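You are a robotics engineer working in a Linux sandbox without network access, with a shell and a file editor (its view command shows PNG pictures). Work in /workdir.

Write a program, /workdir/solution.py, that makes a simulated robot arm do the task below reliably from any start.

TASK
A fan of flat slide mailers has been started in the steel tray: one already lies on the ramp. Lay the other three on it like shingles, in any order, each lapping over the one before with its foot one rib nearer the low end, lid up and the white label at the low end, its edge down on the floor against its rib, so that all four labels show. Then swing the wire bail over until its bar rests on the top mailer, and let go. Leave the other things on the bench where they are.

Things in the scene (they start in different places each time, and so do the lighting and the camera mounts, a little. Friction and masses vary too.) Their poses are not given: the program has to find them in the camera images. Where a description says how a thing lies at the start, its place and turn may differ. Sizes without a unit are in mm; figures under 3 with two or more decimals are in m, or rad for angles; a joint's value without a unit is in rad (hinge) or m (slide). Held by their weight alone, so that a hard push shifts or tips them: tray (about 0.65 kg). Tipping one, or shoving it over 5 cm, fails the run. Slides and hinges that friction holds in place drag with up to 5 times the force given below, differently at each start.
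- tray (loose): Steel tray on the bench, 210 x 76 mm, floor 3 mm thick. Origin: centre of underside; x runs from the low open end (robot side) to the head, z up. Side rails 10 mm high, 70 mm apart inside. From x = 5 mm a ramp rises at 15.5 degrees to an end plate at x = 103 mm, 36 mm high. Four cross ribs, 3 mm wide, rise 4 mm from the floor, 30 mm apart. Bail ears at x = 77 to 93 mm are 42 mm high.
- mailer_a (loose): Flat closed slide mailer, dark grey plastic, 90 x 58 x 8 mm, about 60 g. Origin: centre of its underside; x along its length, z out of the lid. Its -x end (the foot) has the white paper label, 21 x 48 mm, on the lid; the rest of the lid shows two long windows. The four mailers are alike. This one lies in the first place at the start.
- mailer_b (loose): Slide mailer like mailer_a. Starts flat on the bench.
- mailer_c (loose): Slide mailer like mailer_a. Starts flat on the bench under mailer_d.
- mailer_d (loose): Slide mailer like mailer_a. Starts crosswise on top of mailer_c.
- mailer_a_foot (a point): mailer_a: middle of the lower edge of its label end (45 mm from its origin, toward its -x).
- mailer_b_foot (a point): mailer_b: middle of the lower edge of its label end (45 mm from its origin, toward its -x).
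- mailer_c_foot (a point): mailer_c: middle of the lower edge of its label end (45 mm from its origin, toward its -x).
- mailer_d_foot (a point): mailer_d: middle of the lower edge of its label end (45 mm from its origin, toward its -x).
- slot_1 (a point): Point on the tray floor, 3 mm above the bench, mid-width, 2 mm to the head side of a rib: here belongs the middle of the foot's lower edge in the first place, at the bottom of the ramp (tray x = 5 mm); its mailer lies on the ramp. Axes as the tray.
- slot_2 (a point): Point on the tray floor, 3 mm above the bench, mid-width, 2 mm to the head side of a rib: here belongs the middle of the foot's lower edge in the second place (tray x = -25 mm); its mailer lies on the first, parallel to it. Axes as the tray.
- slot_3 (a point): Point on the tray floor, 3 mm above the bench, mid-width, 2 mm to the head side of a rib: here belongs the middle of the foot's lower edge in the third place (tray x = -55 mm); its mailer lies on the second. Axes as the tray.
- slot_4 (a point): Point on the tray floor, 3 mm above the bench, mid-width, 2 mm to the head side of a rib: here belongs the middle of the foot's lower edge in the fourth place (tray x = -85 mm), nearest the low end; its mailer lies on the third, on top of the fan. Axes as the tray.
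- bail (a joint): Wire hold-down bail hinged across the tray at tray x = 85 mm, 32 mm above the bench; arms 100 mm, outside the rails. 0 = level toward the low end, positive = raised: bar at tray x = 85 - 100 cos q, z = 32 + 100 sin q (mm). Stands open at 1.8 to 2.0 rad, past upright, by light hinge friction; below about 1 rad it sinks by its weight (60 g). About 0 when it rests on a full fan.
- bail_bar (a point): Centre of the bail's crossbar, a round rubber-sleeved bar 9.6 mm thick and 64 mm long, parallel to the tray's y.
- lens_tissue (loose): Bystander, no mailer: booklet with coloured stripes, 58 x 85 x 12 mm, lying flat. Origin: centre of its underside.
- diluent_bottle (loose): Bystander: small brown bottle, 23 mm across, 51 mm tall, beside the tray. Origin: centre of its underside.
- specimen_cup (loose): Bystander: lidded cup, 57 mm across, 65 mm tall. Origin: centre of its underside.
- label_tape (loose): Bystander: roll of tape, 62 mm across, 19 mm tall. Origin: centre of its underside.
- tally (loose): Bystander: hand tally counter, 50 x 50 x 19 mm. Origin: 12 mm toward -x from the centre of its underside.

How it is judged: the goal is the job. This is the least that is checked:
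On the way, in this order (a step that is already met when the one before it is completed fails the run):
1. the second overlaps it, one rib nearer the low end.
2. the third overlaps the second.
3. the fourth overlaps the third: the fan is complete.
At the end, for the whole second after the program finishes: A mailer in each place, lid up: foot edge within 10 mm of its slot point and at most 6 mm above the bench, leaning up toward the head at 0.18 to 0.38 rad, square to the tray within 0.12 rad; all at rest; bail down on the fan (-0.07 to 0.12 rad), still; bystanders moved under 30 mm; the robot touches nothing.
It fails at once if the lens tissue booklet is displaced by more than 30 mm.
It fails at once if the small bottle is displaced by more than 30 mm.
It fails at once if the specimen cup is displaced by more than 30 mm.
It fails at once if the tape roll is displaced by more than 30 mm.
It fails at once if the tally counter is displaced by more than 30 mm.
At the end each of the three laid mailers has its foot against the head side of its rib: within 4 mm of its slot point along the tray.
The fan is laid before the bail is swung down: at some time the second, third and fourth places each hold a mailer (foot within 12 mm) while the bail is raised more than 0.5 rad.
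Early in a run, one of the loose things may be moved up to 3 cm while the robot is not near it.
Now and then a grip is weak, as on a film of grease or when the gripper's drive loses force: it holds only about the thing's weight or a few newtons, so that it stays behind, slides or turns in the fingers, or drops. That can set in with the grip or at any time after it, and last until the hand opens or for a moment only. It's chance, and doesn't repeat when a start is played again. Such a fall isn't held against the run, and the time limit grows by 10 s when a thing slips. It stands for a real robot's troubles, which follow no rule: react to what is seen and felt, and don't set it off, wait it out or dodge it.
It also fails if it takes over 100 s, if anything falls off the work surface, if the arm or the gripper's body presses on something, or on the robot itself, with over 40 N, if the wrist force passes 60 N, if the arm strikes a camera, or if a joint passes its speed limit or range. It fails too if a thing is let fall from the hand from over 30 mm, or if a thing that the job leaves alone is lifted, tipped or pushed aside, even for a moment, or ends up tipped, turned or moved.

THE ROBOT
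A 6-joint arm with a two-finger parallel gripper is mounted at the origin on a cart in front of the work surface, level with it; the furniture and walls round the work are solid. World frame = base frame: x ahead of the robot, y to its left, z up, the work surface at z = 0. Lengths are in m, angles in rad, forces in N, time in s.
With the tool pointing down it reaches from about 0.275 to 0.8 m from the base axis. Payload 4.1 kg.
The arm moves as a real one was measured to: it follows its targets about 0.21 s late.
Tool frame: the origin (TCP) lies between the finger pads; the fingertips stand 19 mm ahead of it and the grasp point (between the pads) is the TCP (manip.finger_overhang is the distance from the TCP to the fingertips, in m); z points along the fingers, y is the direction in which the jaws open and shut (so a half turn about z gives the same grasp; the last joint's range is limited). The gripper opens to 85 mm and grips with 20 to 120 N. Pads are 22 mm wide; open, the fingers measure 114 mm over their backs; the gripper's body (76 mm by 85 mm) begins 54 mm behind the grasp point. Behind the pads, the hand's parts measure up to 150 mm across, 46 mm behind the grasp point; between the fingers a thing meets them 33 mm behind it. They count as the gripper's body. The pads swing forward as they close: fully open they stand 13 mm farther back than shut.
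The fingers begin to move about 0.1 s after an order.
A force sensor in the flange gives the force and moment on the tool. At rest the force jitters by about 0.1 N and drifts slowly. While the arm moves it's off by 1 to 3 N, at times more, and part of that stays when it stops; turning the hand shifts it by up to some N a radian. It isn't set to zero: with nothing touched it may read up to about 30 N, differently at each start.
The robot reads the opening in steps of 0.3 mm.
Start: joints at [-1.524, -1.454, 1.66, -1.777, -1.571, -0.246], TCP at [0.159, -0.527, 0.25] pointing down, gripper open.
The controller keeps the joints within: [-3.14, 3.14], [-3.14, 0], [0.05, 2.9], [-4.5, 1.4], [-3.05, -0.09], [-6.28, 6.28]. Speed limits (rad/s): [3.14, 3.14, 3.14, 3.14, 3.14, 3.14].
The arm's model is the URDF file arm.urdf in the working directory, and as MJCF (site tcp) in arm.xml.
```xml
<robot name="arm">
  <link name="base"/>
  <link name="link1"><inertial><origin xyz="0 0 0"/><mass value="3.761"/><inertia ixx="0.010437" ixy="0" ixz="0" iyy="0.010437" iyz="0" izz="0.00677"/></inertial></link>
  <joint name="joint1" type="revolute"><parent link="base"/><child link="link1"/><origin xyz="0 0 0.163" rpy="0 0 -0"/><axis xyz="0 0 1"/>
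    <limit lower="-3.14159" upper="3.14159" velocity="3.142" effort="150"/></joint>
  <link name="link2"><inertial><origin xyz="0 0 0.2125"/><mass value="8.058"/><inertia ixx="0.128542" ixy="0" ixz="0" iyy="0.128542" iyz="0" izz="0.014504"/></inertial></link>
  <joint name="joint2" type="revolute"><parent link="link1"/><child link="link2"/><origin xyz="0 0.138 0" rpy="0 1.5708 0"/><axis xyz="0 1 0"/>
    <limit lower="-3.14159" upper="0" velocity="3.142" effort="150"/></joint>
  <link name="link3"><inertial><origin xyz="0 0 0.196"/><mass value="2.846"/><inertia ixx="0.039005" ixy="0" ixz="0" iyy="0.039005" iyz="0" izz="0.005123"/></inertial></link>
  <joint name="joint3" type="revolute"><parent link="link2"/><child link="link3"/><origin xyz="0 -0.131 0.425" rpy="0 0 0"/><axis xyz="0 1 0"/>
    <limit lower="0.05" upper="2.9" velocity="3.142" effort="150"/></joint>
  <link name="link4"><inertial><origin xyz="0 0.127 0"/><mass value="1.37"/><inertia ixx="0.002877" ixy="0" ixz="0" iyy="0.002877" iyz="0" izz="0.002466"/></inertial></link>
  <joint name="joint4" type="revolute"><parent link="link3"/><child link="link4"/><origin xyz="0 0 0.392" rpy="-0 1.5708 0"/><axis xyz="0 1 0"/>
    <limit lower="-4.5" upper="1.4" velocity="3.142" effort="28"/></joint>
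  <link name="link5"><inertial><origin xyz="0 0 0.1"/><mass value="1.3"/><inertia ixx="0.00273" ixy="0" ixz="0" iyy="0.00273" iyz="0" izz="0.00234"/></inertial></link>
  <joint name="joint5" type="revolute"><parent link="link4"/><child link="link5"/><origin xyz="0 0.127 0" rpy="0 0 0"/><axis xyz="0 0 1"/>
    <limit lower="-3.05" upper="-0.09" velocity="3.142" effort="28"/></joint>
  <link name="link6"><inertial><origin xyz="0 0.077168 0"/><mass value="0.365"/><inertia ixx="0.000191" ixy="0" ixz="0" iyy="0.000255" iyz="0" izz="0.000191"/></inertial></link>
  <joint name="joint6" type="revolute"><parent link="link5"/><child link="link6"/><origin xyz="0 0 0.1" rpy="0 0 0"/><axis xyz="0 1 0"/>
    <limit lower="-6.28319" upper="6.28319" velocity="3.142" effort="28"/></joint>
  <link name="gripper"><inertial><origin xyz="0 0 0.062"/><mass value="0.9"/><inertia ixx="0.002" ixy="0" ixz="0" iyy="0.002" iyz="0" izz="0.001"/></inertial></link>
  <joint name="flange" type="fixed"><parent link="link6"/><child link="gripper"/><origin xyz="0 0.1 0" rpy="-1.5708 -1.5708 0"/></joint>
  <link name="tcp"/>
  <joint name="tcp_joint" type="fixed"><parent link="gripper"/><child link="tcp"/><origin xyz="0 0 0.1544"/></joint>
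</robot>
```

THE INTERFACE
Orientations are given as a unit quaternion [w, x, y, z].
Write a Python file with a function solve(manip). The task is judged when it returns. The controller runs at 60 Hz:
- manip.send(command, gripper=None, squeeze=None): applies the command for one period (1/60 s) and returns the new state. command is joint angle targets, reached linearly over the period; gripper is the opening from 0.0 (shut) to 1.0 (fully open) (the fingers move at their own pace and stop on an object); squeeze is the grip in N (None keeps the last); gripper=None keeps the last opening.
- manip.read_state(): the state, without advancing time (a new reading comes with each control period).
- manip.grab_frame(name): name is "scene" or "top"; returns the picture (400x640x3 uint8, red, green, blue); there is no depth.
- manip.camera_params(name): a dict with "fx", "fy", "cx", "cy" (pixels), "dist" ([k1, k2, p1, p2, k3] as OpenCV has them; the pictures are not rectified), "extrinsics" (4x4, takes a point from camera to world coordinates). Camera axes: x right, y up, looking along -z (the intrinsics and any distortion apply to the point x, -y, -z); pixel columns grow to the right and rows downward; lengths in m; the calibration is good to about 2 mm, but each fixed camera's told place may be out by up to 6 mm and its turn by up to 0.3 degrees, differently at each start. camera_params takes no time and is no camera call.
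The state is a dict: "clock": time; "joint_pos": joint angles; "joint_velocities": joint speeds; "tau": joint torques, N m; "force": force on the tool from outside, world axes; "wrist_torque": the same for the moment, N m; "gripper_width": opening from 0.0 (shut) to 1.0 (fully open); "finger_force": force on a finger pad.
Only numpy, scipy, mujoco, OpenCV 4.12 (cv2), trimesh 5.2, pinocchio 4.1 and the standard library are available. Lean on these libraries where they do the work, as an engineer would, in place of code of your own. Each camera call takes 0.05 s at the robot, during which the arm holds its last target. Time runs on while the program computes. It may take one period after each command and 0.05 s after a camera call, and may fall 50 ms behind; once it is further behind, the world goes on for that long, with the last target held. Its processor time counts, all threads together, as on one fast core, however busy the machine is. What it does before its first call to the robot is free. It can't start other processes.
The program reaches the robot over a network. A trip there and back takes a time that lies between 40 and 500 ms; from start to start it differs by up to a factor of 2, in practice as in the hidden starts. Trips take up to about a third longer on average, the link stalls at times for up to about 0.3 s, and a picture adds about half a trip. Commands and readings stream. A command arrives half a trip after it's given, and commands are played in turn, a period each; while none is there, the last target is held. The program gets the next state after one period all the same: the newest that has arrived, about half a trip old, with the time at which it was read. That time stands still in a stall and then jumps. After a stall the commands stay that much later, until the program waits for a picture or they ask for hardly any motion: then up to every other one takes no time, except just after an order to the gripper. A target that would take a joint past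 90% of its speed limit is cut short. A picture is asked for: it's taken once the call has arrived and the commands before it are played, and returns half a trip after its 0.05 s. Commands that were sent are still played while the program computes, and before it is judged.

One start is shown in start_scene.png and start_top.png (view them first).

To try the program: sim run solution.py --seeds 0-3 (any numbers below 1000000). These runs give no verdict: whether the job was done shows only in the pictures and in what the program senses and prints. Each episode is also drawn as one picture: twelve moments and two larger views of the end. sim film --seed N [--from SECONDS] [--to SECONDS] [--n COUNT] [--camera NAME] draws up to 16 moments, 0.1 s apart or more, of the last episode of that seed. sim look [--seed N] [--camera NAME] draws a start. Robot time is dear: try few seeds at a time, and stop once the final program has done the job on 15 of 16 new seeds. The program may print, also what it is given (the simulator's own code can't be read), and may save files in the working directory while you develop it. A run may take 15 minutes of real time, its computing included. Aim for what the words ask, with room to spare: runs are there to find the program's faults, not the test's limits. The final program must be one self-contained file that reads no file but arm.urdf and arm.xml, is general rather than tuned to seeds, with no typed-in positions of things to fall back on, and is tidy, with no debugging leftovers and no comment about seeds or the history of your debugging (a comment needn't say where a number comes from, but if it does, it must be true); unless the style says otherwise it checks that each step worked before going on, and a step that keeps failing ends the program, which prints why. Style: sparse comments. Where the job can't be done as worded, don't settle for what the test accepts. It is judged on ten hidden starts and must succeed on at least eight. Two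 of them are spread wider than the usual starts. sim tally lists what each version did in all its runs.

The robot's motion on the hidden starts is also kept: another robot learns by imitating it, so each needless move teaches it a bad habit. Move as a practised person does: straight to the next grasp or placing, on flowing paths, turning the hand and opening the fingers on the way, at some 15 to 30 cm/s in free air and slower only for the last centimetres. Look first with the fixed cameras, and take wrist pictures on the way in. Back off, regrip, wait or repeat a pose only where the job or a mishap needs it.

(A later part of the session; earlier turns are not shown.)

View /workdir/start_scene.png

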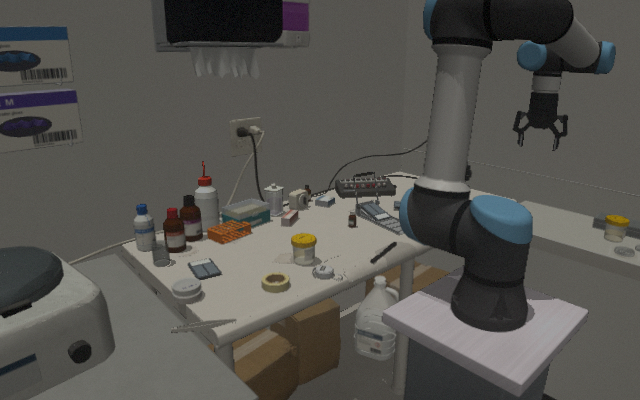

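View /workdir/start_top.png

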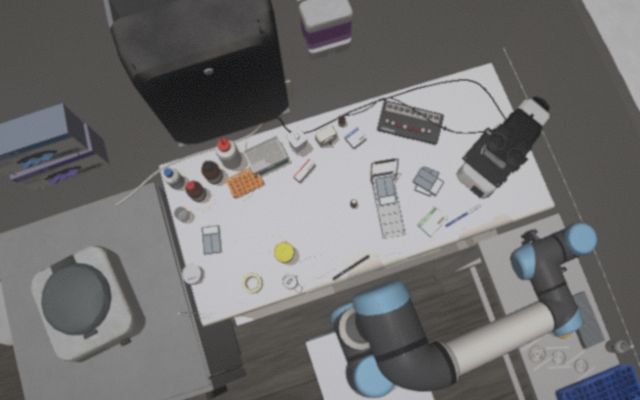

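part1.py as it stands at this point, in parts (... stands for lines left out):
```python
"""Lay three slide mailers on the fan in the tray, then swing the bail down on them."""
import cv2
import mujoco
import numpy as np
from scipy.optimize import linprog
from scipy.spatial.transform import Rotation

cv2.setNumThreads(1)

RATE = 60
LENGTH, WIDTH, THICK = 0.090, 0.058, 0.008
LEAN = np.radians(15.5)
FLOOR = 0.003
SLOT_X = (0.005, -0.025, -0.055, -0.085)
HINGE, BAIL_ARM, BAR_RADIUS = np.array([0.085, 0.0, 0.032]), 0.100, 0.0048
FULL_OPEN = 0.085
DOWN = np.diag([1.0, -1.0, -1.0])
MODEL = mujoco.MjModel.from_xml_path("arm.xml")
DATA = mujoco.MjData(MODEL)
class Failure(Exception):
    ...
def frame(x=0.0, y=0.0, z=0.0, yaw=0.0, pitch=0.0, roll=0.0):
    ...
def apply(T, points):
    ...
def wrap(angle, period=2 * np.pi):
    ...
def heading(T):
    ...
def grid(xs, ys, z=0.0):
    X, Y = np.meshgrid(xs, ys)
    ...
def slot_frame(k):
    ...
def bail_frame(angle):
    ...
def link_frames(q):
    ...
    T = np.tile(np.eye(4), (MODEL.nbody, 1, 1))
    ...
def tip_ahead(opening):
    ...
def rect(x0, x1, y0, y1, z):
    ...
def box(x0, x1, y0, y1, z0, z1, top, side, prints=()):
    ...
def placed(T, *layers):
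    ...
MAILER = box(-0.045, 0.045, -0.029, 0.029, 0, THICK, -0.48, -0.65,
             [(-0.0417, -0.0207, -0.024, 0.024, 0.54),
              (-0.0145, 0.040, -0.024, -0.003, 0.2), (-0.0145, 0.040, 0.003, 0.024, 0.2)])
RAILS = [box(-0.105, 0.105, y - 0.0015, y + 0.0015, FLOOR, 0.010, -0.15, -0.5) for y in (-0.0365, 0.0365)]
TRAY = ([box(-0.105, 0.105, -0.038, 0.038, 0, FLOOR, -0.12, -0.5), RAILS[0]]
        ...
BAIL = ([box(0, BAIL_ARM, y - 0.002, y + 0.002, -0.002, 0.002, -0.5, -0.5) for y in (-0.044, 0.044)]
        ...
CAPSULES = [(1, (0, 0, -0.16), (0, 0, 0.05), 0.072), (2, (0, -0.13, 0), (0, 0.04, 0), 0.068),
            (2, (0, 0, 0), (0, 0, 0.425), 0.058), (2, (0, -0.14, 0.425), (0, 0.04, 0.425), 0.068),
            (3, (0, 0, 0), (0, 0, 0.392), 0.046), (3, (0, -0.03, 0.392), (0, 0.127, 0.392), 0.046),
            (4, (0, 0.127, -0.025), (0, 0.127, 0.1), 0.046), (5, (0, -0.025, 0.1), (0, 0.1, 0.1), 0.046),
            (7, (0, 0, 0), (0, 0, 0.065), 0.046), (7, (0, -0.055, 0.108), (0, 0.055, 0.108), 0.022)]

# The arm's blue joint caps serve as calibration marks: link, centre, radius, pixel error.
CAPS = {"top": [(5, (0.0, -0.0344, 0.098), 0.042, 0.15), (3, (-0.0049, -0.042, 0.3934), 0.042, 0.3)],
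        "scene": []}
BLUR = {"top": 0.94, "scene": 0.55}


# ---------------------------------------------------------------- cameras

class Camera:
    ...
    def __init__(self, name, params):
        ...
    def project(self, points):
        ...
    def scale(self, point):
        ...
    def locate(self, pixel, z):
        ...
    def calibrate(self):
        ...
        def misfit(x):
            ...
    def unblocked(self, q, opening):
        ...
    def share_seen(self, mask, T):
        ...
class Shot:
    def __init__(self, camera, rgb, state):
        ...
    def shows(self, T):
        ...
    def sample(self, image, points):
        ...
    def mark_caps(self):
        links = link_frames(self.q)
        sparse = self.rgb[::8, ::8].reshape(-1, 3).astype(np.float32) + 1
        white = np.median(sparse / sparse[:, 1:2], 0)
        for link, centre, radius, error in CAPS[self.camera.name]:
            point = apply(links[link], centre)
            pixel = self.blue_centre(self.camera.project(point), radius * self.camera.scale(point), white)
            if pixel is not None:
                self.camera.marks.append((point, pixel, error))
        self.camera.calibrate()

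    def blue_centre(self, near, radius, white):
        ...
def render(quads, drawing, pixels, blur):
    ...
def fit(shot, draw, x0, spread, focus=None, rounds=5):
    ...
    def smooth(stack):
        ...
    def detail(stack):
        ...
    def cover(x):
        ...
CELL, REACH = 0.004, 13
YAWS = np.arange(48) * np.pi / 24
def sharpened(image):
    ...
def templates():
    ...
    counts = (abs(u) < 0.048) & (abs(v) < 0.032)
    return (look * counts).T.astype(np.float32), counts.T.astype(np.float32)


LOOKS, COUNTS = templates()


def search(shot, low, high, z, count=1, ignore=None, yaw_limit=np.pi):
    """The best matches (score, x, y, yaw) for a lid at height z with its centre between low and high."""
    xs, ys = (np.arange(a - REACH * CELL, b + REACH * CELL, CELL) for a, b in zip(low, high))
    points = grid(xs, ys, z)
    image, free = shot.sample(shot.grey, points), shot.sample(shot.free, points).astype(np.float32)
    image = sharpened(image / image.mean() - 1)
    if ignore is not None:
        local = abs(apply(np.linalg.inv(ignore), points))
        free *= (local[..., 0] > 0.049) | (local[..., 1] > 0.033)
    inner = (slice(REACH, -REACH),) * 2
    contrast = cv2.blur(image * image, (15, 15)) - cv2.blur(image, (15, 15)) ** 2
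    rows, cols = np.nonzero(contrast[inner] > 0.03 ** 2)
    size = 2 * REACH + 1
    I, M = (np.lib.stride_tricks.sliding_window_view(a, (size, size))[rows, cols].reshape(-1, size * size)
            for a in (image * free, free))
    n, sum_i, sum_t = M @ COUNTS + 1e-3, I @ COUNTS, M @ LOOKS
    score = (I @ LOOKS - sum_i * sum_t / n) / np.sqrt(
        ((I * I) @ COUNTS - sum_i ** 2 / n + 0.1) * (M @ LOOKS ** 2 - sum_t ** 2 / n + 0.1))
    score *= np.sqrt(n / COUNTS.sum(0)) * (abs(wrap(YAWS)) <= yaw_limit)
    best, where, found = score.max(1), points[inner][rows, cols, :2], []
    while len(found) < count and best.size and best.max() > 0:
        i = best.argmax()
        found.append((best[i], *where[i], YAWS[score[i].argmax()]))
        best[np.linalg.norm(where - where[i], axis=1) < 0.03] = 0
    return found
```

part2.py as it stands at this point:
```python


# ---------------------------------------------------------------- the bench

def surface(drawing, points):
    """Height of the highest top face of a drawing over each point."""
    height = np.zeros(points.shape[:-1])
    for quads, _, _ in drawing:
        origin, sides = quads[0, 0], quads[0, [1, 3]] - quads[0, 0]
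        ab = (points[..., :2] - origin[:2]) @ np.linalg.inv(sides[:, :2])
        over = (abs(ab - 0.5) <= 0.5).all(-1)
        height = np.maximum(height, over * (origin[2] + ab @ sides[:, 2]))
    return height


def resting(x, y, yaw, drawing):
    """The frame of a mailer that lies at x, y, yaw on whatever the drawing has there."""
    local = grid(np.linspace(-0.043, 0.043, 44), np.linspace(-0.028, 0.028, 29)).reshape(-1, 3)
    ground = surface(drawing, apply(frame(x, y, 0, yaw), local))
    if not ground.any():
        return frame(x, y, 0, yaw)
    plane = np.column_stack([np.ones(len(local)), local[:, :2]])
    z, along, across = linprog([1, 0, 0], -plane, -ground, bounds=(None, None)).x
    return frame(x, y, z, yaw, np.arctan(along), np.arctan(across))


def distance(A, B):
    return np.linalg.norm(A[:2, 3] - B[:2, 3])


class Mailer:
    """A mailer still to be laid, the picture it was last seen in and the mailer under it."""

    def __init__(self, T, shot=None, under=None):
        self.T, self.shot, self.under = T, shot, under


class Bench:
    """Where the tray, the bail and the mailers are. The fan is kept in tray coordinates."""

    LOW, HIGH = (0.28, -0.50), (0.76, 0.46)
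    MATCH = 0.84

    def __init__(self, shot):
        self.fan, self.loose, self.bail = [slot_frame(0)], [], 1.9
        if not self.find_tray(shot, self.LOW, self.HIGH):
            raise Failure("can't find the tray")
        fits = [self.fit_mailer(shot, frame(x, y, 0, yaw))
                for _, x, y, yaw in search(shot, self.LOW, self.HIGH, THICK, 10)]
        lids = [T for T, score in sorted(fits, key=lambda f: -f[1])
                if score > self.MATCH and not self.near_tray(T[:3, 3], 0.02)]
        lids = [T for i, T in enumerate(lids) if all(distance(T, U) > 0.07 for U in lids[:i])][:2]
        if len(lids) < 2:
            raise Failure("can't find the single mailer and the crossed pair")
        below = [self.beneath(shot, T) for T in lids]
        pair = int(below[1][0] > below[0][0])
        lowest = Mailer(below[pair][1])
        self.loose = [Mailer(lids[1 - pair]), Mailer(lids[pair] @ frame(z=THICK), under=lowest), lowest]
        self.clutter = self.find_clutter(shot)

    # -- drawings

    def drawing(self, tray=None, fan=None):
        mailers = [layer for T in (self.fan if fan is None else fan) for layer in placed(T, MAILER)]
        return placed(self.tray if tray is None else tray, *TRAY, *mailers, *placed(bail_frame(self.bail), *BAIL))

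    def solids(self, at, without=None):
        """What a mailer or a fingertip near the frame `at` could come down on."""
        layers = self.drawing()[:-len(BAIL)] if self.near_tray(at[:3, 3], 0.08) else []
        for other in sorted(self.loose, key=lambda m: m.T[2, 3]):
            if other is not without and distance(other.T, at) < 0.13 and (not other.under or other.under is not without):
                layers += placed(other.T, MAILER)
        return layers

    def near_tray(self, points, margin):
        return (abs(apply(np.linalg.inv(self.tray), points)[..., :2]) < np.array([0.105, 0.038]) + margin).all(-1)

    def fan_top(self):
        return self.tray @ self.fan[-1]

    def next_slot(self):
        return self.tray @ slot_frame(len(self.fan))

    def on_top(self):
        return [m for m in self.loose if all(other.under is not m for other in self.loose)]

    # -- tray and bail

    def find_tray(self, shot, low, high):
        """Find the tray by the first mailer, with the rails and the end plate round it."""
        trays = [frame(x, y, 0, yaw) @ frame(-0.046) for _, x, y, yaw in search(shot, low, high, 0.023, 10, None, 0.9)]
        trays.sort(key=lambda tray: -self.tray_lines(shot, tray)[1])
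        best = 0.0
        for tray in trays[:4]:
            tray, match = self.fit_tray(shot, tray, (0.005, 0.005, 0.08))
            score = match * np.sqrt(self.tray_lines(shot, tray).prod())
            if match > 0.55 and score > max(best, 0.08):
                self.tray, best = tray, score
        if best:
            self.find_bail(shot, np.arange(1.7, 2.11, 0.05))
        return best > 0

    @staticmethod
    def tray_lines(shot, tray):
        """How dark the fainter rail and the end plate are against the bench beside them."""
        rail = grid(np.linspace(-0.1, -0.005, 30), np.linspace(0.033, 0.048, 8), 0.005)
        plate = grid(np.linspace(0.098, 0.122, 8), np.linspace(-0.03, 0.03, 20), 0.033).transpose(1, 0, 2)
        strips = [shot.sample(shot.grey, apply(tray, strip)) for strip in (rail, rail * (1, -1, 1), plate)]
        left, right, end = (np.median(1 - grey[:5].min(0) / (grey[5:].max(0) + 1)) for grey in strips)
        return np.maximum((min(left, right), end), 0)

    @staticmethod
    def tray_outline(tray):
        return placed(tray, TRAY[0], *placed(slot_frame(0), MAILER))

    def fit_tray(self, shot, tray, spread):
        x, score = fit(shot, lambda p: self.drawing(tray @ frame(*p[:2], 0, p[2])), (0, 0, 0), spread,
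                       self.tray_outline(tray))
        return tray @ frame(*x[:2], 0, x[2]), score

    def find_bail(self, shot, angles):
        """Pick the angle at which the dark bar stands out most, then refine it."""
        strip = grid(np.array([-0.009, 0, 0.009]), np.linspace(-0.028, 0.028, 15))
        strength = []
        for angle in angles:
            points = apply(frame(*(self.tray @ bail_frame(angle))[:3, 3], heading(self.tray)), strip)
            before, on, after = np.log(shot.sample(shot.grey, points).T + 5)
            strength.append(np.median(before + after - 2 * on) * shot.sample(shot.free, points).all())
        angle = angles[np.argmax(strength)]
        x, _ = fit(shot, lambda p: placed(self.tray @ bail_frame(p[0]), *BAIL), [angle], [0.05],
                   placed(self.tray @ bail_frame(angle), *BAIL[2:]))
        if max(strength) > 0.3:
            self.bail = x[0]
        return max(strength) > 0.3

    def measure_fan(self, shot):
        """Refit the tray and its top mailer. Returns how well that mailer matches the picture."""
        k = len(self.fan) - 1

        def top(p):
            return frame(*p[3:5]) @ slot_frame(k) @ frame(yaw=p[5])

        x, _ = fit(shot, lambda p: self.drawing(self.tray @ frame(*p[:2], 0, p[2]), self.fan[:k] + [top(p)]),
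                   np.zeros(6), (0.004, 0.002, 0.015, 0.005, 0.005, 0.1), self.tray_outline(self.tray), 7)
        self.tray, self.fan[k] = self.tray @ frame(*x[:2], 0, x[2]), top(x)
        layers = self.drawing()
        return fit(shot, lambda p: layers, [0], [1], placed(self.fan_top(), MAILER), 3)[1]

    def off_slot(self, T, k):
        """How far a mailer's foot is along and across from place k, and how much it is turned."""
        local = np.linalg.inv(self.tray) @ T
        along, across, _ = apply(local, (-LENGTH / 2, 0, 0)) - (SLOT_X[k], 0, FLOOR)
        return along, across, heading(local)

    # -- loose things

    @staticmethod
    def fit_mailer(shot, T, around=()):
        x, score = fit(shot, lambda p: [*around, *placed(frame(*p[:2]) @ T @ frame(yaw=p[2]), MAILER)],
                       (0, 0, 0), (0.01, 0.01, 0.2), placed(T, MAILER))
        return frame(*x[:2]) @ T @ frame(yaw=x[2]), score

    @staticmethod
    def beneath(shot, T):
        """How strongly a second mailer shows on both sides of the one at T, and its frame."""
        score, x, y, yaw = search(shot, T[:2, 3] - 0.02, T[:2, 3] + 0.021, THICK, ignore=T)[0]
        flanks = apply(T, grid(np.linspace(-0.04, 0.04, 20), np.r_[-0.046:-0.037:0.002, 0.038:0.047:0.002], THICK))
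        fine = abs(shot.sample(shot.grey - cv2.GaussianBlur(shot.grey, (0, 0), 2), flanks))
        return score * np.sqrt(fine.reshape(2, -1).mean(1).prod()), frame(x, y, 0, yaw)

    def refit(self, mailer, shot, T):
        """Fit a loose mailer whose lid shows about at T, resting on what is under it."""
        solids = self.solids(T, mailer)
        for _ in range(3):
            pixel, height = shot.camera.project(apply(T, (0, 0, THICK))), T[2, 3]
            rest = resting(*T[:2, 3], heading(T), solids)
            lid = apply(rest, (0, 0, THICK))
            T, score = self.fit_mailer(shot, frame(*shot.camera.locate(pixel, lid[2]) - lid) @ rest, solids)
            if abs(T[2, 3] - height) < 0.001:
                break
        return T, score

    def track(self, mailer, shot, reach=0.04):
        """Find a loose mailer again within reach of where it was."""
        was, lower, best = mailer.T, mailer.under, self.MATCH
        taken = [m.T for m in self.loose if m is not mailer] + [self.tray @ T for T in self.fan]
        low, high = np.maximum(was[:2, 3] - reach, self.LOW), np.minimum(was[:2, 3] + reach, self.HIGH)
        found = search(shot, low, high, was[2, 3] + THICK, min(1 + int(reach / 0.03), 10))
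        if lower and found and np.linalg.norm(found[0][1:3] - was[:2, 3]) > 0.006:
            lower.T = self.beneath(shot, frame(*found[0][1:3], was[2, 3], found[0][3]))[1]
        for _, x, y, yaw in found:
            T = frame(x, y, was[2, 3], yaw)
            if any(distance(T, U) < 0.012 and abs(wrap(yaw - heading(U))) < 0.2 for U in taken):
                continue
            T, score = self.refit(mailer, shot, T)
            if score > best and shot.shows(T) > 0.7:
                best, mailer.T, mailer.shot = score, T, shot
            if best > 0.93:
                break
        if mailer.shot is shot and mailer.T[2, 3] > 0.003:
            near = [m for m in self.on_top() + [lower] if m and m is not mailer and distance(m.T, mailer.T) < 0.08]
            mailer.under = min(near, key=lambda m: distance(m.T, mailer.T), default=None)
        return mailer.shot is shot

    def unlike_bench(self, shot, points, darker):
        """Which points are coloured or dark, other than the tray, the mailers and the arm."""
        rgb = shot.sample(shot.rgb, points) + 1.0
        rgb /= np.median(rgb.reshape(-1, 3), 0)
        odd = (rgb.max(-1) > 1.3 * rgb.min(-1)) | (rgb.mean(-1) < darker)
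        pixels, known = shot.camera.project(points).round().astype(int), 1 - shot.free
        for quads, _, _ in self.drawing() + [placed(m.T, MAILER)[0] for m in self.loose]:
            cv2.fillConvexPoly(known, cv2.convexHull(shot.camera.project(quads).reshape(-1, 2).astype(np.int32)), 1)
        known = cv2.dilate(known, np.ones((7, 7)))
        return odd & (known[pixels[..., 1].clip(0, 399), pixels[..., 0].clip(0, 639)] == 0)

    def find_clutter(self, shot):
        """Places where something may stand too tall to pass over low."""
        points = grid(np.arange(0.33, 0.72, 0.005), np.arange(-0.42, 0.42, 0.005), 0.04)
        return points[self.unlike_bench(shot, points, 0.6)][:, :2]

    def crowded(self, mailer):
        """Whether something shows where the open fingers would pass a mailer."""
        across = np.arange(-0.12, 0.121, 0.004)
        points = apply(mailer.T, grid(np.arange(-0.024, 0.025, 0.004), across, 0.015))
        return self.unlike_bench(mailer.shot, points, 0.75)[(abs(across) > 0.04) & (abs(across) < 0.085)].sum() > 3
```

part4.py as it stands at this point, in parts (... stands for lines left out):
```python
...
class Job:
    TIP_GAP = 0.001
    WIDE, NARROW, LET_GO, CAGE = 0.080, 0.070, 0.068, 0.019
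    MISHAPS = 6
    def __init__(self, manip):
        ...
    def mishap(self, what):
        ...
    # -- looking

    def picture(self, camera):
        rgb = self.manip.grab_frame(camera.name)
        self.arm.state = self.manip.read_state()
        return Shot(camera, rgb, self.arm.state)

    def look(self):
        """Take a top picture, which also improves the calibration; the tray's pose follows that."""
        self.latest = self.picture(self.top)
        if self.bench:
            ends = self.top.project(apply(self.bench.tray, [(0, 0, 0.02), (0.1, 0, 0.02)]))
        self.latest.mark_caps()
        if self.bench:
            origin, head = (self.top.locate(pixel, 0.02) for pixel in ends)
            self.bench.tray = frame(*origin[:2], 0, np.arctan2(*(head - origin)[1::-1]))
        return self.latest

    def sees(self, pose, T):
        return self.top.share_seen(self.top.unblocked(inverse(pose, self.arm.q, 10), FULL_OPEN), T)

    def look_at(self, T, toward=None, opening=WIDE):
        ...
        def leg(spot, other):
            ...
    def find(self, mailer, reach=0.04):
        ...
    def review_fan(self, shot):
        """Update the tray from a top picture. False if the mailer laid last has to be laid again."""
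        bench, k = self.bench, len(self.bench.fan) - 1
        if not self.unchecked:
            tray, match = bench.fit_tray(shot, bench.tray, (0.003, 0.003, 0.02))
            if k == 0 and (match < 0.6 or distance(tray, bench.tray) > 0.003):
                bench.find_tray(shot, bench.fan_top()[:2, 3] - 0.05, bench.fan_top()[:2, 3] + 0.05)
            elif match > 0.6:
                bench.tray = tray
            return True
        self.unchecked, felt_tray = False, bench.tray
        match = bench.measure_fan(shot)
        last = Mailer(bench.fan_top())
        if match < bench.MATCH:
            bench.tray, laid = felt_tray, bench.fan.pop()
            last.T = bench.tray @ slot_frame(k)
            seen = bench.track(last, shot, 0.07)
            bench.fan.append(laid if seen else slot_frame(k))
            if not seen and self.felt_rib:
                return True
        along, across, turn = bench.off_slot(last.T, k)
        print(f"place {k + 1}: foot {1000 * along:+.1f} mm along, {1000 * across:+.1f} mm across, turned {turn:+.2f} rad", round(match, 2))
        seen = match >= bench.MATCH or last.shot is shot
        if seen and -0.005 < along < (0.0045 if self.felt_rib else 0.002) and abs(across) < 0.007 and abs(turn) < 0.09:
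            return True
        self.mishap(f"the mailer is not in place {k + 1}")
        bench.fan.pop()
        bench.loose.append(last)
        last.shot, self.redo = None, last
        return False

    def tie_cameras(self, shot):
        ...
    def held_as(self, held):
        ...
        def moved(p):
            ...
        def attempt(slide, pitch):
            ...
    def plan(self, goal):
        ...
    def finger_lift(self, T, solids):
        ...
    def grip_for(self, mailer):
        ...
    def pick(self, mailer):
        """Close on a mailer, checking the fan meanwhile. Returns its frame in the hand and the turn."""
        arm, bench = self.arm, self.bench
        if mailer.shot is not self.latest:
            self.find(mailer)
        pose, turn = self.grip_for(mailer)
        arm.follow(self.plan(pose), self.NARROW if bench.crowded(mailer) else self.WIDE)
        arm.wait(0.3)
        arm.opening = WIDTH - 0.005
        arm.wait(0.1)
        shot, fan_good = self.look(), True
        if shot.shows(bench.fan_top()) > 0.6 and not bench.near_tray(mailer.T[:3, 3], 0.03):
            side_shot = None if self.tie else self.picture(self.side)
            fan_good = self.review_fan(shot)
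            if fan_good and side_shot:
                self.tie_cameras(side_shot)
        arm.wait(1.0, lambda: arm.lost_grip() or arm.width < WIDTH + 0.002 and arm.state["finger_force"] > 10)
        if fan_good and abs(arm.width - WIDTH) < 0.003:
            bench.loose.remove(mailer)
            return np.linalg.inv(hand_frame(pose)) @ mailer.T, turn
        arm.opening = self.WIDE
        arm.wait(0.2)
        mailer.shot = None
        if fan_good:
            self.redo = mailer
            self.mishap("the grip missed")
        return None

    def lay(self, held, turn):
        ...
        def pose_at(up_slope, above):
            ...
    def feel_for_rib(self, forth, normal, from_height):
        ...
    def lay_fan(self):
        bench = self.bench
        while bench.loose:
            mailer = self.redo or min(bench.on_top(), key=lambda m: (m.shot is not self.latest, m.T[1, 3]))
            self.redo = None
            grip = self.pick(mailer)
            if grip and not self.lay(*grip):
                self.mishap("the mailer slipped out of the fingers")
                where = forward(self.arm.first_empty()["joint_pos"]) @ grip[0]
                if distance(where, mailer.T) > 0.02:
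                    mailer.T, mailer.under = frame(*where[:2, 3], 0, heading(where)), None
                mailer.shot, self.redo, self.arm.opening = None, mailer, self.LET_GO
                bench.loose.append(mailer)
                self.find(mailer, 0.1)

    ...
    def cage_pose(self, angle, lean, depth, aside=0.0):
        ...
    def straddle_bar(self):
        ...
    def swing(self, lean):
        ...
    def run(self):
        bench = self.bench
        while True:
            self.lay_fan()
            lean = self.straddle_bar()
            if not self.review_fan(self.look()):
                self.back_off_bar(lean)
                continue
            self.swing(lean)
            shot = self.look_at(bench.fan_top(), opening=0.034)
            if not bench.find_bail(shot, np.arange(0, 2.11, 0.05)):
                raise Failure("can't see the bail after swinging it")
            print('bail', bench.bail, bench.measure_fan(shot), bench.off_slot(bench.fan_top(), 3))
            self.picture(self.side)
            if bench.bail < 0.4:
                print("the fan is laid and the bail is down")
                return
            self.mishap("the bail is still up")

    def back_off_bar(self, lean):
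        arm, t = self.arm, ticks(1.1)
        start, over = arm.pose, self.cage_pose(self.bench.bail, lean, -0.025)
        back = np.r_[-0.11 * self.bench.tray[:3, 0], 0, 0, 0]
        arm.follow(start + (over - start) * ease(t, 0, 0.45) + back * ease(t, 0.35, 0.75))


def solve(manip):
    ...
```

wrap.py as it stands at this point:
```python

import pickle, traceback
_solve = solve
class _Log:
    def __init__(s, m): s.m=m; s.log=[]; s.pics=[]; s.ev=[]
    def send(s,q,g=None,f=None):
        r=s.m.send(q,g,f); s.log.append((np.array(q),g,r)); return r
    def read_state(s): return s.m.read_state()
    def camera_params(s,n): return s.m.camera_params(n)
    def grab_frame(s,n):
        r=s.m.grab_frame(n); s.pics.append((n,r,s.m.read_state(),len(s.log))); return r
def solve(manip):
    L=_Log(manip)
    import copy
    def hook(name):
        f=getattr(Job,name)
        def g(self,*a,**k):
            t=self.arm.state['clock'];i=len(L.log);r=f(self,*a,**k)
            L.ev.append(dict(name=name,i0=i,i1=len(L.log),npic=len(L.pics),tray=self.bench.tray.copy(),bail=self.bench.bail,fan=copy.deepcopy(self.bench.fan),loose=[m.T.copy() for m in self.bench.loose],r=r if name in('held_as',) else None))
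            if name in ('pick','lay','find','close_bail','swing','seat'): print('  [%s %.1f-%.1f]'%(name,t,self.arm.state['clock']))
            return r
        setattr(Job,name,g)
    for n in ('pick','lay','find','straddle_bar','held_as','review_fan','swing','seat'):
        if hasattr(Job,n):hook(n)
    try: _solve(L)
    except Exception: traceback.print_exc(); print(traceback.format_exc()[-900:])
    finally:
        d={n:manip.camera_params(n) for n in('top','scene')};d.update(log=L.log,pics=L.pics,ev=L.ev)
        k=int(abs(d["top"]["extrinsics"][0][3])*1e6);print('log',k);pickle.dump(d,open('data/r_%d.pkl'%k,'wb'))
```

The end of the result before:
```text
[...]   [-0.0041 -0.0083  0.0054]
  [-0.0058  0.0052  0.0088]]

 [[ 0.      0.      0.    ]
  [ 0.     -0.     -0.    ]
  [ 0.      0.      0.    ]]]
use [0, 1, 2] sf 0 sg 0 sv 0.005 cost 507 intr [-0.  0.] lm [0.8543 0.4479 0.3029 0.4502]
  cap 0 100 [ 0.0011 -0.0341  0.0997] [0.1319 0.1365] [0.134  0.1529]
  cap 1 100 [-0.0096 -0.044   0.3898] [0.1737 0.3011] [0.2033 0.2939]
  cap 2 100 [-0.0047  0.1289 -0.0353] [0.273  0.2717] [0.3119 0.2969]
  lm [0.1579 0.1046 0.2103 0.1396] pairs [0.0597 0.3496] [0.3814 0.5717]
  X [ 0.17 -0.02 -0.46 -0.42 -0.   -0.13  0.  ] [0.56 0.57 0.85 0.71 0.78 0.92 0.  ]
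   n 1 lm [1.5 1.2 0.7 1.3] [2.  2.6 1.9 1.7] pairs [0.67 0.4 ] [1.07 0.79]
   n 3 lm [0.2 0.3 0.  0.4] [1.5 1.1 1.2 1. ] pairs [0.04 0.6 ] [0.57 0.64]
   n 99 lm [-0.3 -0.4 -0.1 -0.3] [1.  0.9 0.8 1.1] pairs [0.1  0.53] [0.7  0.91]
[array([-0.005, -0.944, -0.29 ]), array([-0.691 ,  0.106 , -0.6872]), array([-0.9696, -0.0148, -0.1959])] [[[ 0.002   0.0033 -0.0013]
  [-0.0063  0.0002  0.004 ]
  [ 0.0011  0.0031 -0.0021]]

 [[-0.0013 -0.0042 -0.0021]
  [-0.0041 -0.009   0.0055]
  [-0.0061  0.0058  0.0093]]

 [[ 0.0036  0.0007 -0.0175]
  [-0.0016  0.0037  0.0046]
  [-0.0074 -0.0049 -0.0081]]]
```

```bash
cd /workdir; export OMP_NUM_THREADS=1; python3 - <<'E'
s=open('part1.py').read()
s=s.replace('''CAPS = {"top": [(5, (0.0, -0.0344, 0.098), 0.042, 0.15), (3, (-0.0049, -0.042, 0.3934), 0.042, 0.3)],
        "scene": []}''','''CAPS = [(5, (0.0012, -0.0364, 0.0991), 0.042, 0.2), (3, (-0.005, -0.0445, 0.3948), 0.042, 0.6)]''').replace("CAPS[self.camera.name]","CAPS")
s=s.replace("def search(shot, low, high, z, count=1, ignore=None, yaw_limit=np.pi):","def search(shot, low, high, z, count=1, yaws=YAWS >= 0, ignore=None):")
s=s.replace("    score *= np.sqrt(n / COUNTS.sum(0)) * (abs(wrap(YAWS)) <= yaw_limit)\n","    score *= yaws if ignore is not None else yaws * n / COUNTS.sum(0)\n")
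open('part1.py','w').write(s)
s=open('part2.py').read()
s=s.replace("        trays = [frame(x, y, 0, yaw) @ frame(-0.046) for _, x, y, yaw in search(shot, low, high, 0.023, 10, None, 0.9)]","        lids = search(shot, low, high, 0.023, 10, abs(wrap(YAWS)) < 1.0)\n        trays = [frame(x, y, 0, yaw) @ frame(-0.046) for _, x, y, yaw in lids]")
s=s.replace("        score, x, y, yaw = search(shot, T[:2, 3] - 0.02, T[:2, 3] + 0.021, THICK, ignore=T)[0]","        crosswise = abs(wrap(YAWS - heading(T), np.pi)) > 0.4\n        score, x, y, yaw = search(shot, T[:2, 3] - 0.012, T[:2, 3] + 0.013, THICK, 1, crosswise, T)[0]")
s=s.replace('''    @staticmethod
    def beneath(''','''    @staticmethod
    def lid_marks(shot, T):
        """How clearly the label, the strip between the windows and the side frames show at T."""
        def contrast(xs, ys, axis):
            points = apply(T, grid(np.array(xs), np.array(ys), THICK))
            first, middle, last = np.moveaxis(np.log(shot.sample(shot.grey, points) + 5), axis, 0)
            free = shot.sample(shot.free, points).all(axis)
            return np.median((middle - (first + last) / 2)[free]) if free.sum() > 4 else 0.0

        along = np.linspace(-0.008, 0.034, 15)
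        return np.array([contrast((-0.017, -0.031, -0.017), np.linspace(-0.018, 0.018, 13), 1),
                         -contrast(along, (-0.01, 0, 0.01), 0),
                         -contrast(along, (-0.016, -0.0255, -0.016), 0), -contrast(along, (0.016, 0.0255, 0.016), 0)])

    @staticmethod
    def beneath(''')
open('part2.py','w').write(s)
E
python3 t4.py | cut -c45-
cat > t8.py <<'E'
exec(open('obs.py').read().split('\n#MAIN')[0])
rows=[];ims=[]
for f in sorted(glob.glob('data/r_*')):
    d=pickle.load(open(f,'rb'));cams,S=shots(d);S=[s for s in S if s.camera.name=='top'][:10]
    for s in S:
        for _,x,y,a in search(s,Bench.LOW,Bench.HIGH,.012,8):
            T,sc=Bench.fit_mailer(s,frame(x,y,.004,a))
            if sc>.6 and s.shows(T)>.7:
                m=Bench.lid_marks(s,T);rows.append((sc,*m))
                if (m[1]>.03 and m[0]>.08)!=(sc>.88):
                    im=overlay(s,placed(T,MAILER),T[:3,3],24,4);cv2.putText(im,'%.2f|%.2f %.2f %.2f %.2f'%(sc,*m),(0,12),0,.42,(0,0,255));ims.append((sc,im))
rows=np.array(rows);g=rows[:,0]>.92;print(g.sum(),np.percentile(rows[g],[0,5,50],axis=0).round(2),(~g).sum())
ims=[i[1] for i in sorted(ims,key=lambda i:-i[0])][:60];ims+=[ims[0]*0]*(-len(ims)%10);cv2.imwrite('m2.png',np.vstack([np.hstack(ims[i:i+10]) for i in range(0,len(ims),10)])[...,::-1])
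E
python3 t8.py
```

View /workdir/m2.png

```text
0.59] [1.24 4.36] [0.98 0.97] [False, False] 845
3 0.47] [0.7  4.53] [0.97 0.97] [False, False] 809
1 0.52] [1.42 7.7 ] [0.98 0.97] [False, True] 1075
4 0.62] [1.78 6.33] [0.97 0.97] [True, False] 835
5 0.55] [ 1.29 10.06] [0.97 0.97] [False, True] 836
3 0.57] [1.37 5.94] [0.98 0.98] [False, False] 858
5 0.49] [0.85 6.03] [0.97 0.97] [False, False] 847
8 0.56] [0.88 9.91] [0.98 0.95] [False, False] 899
 0.61] [1.23 6.58] [0.98 0.98] [False, False] 954
 0.46] [0.83 8.6 ] [0.97 0.98] [False, True] 840
 0.46] [1.07 5.21] [0.98 0.98] [False, False] 923
7 0.52] [2.18 4.16] [0.95 0.98] [True, False] 939
 0.48] [0.58 4.81] [0.98 0.97] [False, True] 850
9 0.59] [1.88 6.36] [0.98 0.97] [False, False] 791
 0.55] [0.97 9.38] [0.98 0.98] [False, False] 825
 0.42] [3.31 5.38] [0.96 0.98] [True, False] 766
3 0.55] [1.37 5.39] [0.97 0.98] [True, False] 860
 0.57] [ 1.44 10.26] [0.97 0.98] [False, True] 911
 0.46] [1.05 9.06] [0.96 0.96] [False, False] 833
9 0.46] [0.96 4.61] [0.98 0.98] [False, False] 753
68 [[ 0.92  0.33  0.1  -0.09  0.02]
 [ 0.93  0.34  0.12  0.02  0.05]
 [ 0.95  0.53  0.15  0.12  0.15]] 213
```

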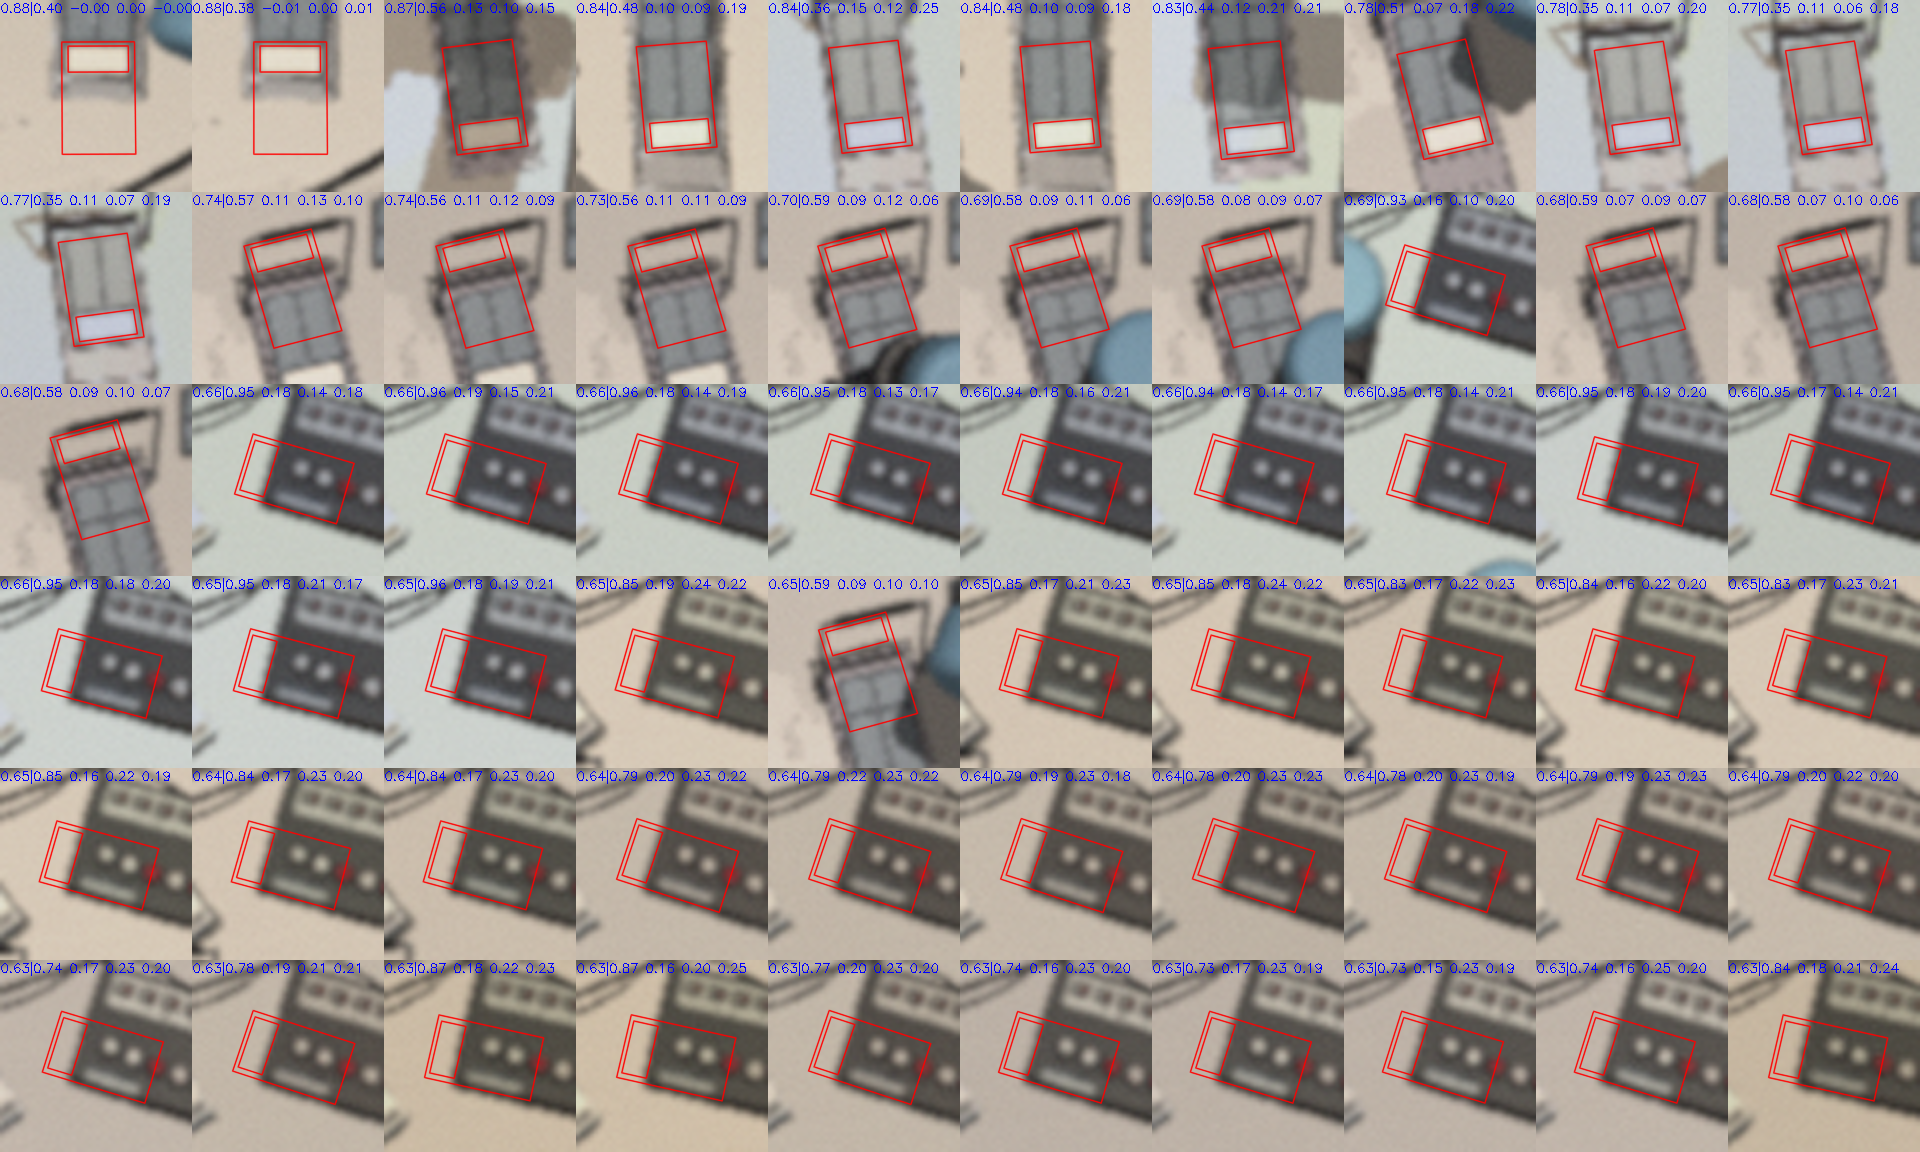

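```bash
cd /workdir; export OMP_NUM_THREADS=1; python3 - <<'E'
s=open('part2.py').read()
a=s.index("    @staticmethod\n    def lid_marks");b=s.index("    @staticmethod\n    def beneath")
s=s[:a]+'''    @staticmethod
    def is_lid(shot, T):
        """Whether a framed label and the strip between the windows show at T; shadows don't fool this."""
        def ridge(xs, ys, axis):
            points = apply(T, grid(np.array(xs), np.array(ys), THICK))
            first, middle, last = np.moveaxis(np.log(shot.sample(shot.grey, points) + 5), axis, 0)
            free = shot.sample(shot.free, points).all(axis)
            return np.median((middle - (first + last) / 2)[free]) if free.sum() > 3 else np.nan

        label = ridge((-0.017, -0.031, -0.0435), np.linspace(-0.018, 0.018, 13), 1)
        rim = ridge(np.linspace(-0.036, -0.026, 6), (-0.0265, 0, 0.0265), 0)
        strip = ridge(np.linspace(-0.008, 0.034, 15), (-0.01, 0, 0.01), 0)
        Bench.dbg = label, rim, strip
        return label > 0.12 and not rim < 0.1 and strip < -0.04

'''+s[b:]
s=s.replace("return score * np.sqrt(fine.reshape(2, -1).mean(1).prod()), frame","return score * fine.reshape(2, -1).mean(1).min(), frame")
s=s.replace("MATCH = 0.84","MATCH = 0.72")
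s=s.replace("if score > self.MATCH and not self.near_tray","if score > self.MATCH and self.is_lid(shot, T) and not self.near_tray")
s=s.replace("if score > best and shot.shows(T) > 0.7:","if score > best and shot.shows(T) > 0.7 and self.is_lid(shot, T):")
s=s.replace("self.loose = [Mailer(lids[1 - pair]), Mailer(lids[pair] @ frame(z=THICK), under=lowest), lowest]","self.loose = [Mailer(lids[pair] @ frame(z=THICK), under=lowest), Mailer(lids[1 - pair]), lowest]")
a=s.index("    def find_bail(");b=s.index("    def measure_fan")
s=s[:a]+'''    def bar_darkness(self, shot, angle):
        strip = grid(np.array([-0.009, 0, 0.009]), np.linspace(-0.028, 0.028, 15))
        points = apply(frame(*(self.tray @ bail_frame(angle))[:3, 3], heading(self.tray)), strip)
        before, on, after = np.log(shot.sample(shot.grey, points).T + 5)
        return np.median((before + after) / 2 - on) * shot.sample(shot.free, points).all()

    def find_bail(self, shot, angles):
        """Look for the dark bar at these angles and refine the best one. False if it isn't there."""
        angle = max(angles, key=lambda a: self.bar_darkness(shot, a))
        if self.bar_darkness(shot, angle) < 0.25:
            return False
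        (self.bail,), _ = fit(shot, lambda p: placed(self.tray @ bail_frame(p[0]), *BAIL), [angle], [0.05],
                              placed(self.tray @ bail_frame(angle), *BAIL[2:]))
        return True

'''+s[b:]
s=s.replace("np.arange(1.7, 2.11, 0.05)","np.arange(1.7, 2.11, 0.025)")
s=s.replace('Returns how well that mailer matches the picture.','False if that mailer does not show near its place.')
s=s.replace("        layers = self.drawing()\n        return fit(shot, lambda p: layers, [0], [1], placed(self.fan_top(), MAILER), 3)[1]\n","        return self.is_lid(shot, self.fan_top())\n")
s=s.replace('''    def on_top(self):''','''    def follow_calibration(self, old, new):
        """Move every estimate to where the corrected camera puts what the old one saw."""
        def moved(T):
            ends = apply(T, [(0, 0, THICK), (0.05, 0, THICK)])
            a, b = (new.locate(old.project(end), end[2]) for end in ends)
            turn = np.arctan2(*(b - a)[1::-1]) - np.arctan2(*(ends[1] - ends[0])[1::-1])
            return frame(*a, turn) @ frame(*-ends[0]) @ T

        self.tray = moved(self.tray)
        for mailer in self.loose:
            mailer.T = moved(mailer.T)

    def on_top(self):''')
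open('part2.py','w').write(s)

s=open('part4.py').read()
a=s.index("    def look(self):");b=s.index("    def sees(")
s=s[:a]+'''    def look(self):
        """Take a top picture, which also improves the calibration."""
        self.latest, old = self.picture(self.top), copy.copy(self.top)
        self.latest.mark_caps()
        if self.bench:
            self.bench.follow_calibration(old, self.top)
        return self.latest

'''+s[b:]
a=s.index("        self.unchecked, felt_tray");b=s.index("        self.mishap(f\"the mailer is not in place")
s=s[:a]+'''        self.unchecked, felt_tray = False, bench.tray
        seen = bench.measure_fan(shot)
        last = Mailer(bench.fan_top())
        if not seen:
            bench.tray, last.T = felt_tray, felt_tray @ slot_frame(k)
            bench.fan.pop()
            seen = bench.track(last, shot, 0.07)
            bench.fan.append(np.linalg.inv(bench.tray) @ last.T)
            if not seen and self.felt_rib and shot.shows(last.T) < 0.9:
                return True
        along, across, turn = bench.off_slot(last.T, k)
        print(f"place {k + 1}: foot {1000 * along:+.1f} mm along, {1000 * across:+.1f} mm across, "
              f"turned {turn:+.2f} rad", seen)
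        if seen and -0.005 < along < (0.004 if self.felt_rib else 0.002) and abs(across) < 0.007 and abs(turn) < 0.09:
            return True
'''+s[b:]
s=s.replace('''            return np.linalg.inv(hand_frame(pose)) @ mailer.T, turn''','''            held = np.linalg.inv(hand_frame(pose)) @ mailer.T
            return frame(held[0, 3], 0, held[2, 3], np.pi * round(heading(held) / np.pi)), turn''')
s=s.replace("key=lambda m: (m.shot is not self.latest, m.T[1, 3]))","key=lambda m: m.shot is not self.latest)")
a=s.index("            if not bench.find_bail(shot, np.arange(0, 2.11");b=s.index("    def back_off_bar")
s=s[:a]+'''            print('bail', [round(bench.bar_darkness(shot, a), 2) for a in np.arange(-0.05, 0.3, 0.05)], bench.fit_tray(shot, bench.tray, (.005, .005, .03))[0][:2, 3] - bench.tray[:2, 3])
            self.picture(self.side)
            if bench.find_bail(shot, np.arange(-0.1, 0.25, 0.05)):
                print("the fan is laid and the bail is down")
                return
            if not bench.find_bail(shot, np.arange(1.6, 2.11, 0.025)):
                raise Failure("the bail is neither down on the fan nor standing open")
            self.mishap("the bail is still up")

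'''+s[b:]
open('part4.py','w').write(s)
s=open('part1.py').read().replace("import cv2\n","import copy\n\nimport cv2\n");open('part1.py','w').write(s)
s=open('t8.py').read().replace("m=Bench.lid_marks(s,T);","ok=Bench.is_lid(s,T);m=(*Bench.dbg,ok);").replace("(m[1]>.03 and m[0]>.08)!=(sc>.88)","ok!=(sc>.88)").replace("np.percentile(rows[g],[0,5,50]","np.nanpercentile(rows[g],[0,5,50,100]");open('t8.py','w').write(s)
E
python3 t4.py | cut -c45- | head -20;python3 t8.py
cat > t9.py <<'E'
exec(open('obs.py').read().split('\n#MAIN')[0])
for f in sorted(glob.glob('data/r_*')):
    d=pickle.load(open(f,'rb'));cams,S=shots(d);S=[s for s in S if s.camera.name=='top'];b=Bench(S[0]);print(f,'up',round(b.bar_darkness(S[0],b.bail),2))
    b.tray=d['ev'][-1]['tray']
    for s in S[-2:]:b.tray=b.fit_tray(s,b.tray,(.003,.003,.01))[0] if 0 else b.tray;print('  ',np.round([b.bar_darkness(s,a) for a in np.arange(-.1,.25,.05)],2))
E
python3 t9.py
```

View /workdir/m2.png

```text
0.59] [3.44 0.91] [0.97 0.98] [False, False] 845
3 0.47] [3.86 0.56] [0.97 0.97] [False, False] 809
1 0.52] [6.19 1.05] [0.97 0.98] [True, False] 1075
4 0.62] [5.17 1.2 ] [0.97 0.97] [False, True] 835
5 0.55] [7.34 0.86] [0.97 0.97] [True, False] 836
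3 0.57] [5.82 0.99] [0.98 0.98] [False, False] 858
5 0.49] [4.95 0.76] [0.97 0.97] [False, False] 847
8 0.56] [6.58 0.8 ] [0.95 0.98] [False, False] 899
 0.61] [5.41 0.88] [0.98 0.98] [False, False] 954
 0.46] [6.78 0.72] [0.98 0.97] [True, False] 840
 0.46] [3.86 0.91] [0.98 0.98] [False, False] 923
7 0.52] [3.7  1.36] [0.98 0.95] [False, True] 939
 0.48] [3.95 0.55] [0.97 0.98] [True, False] 850
9 0.59] [5.79 1.11] [0.97 0.98] [False, False] 791
 0.55] [7.44 0.77] [0.98 0.98] [False, False] 825
 0.42] [4.81 2.74] [0.98 0.96] [False, True] 766
3 0.55] [4.23 0.89] [0.98 0.97] [False, True] 860
 0.57] [7.54 1.07] [0.98 0.97] [True, False] 911
 0.46] [6.95 0.86] [0.96 0.96] [False, False] 833
9 0.46] [3.63 0.78] [0.98 0.98] [False, False] 753
68 [[ 0.92  0.26  0.29 -0.19  0.  ]
 [ 0.93  0.31  0.31 -0.18  1.  ]
 [ 0.95  0.4   0.4  -0.15  1.  ]
 [ 0.99  0.49  0.45 -0.1   1.  ]] 213
data/r_116820.pkl up 0.7
   [-0.   -0.01 -0.01 -0.03 -0.05 -0.07 -0.04]
   [0.29 0.4  0.55 0.69 0.65 0.37 0.06]
data/r_126483.pkl up 0.65
   [-0.01 -0.01 -0.02 -0.03 -0.05 -0.05 -0.04]
   [-0.21 -0.05  0.16  0.38  0.69  0.84  0.72]
data/r_140211.pkl up 0.65
   [-0. -0. -0. -0. -0. -0. -0.]
   [0.23 0.3  0.42 0.56 0.66 0.65 0.48]
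data/r_140435.pkl up 0.62
   [-0.01 -0.01 -0.01 -0.03 -0.05 -0.07 -0.06]
   [0.2  0.31 0.48 0.67 0.72 0.62 0.32]
data/r_141733.pkl up 0.71
   [-0.16 -0.19 -0.21 -0.23 -0.23 -0.19 -0.07]
   [ 0.  0.  0.  0.  0.  0. -0.]
data/r_142401.pkl up 0.68
   [0. 0. 0. 0. 0. 0. 0.]
   [0. 0. 0. 0. 0. 0. 0.]
```

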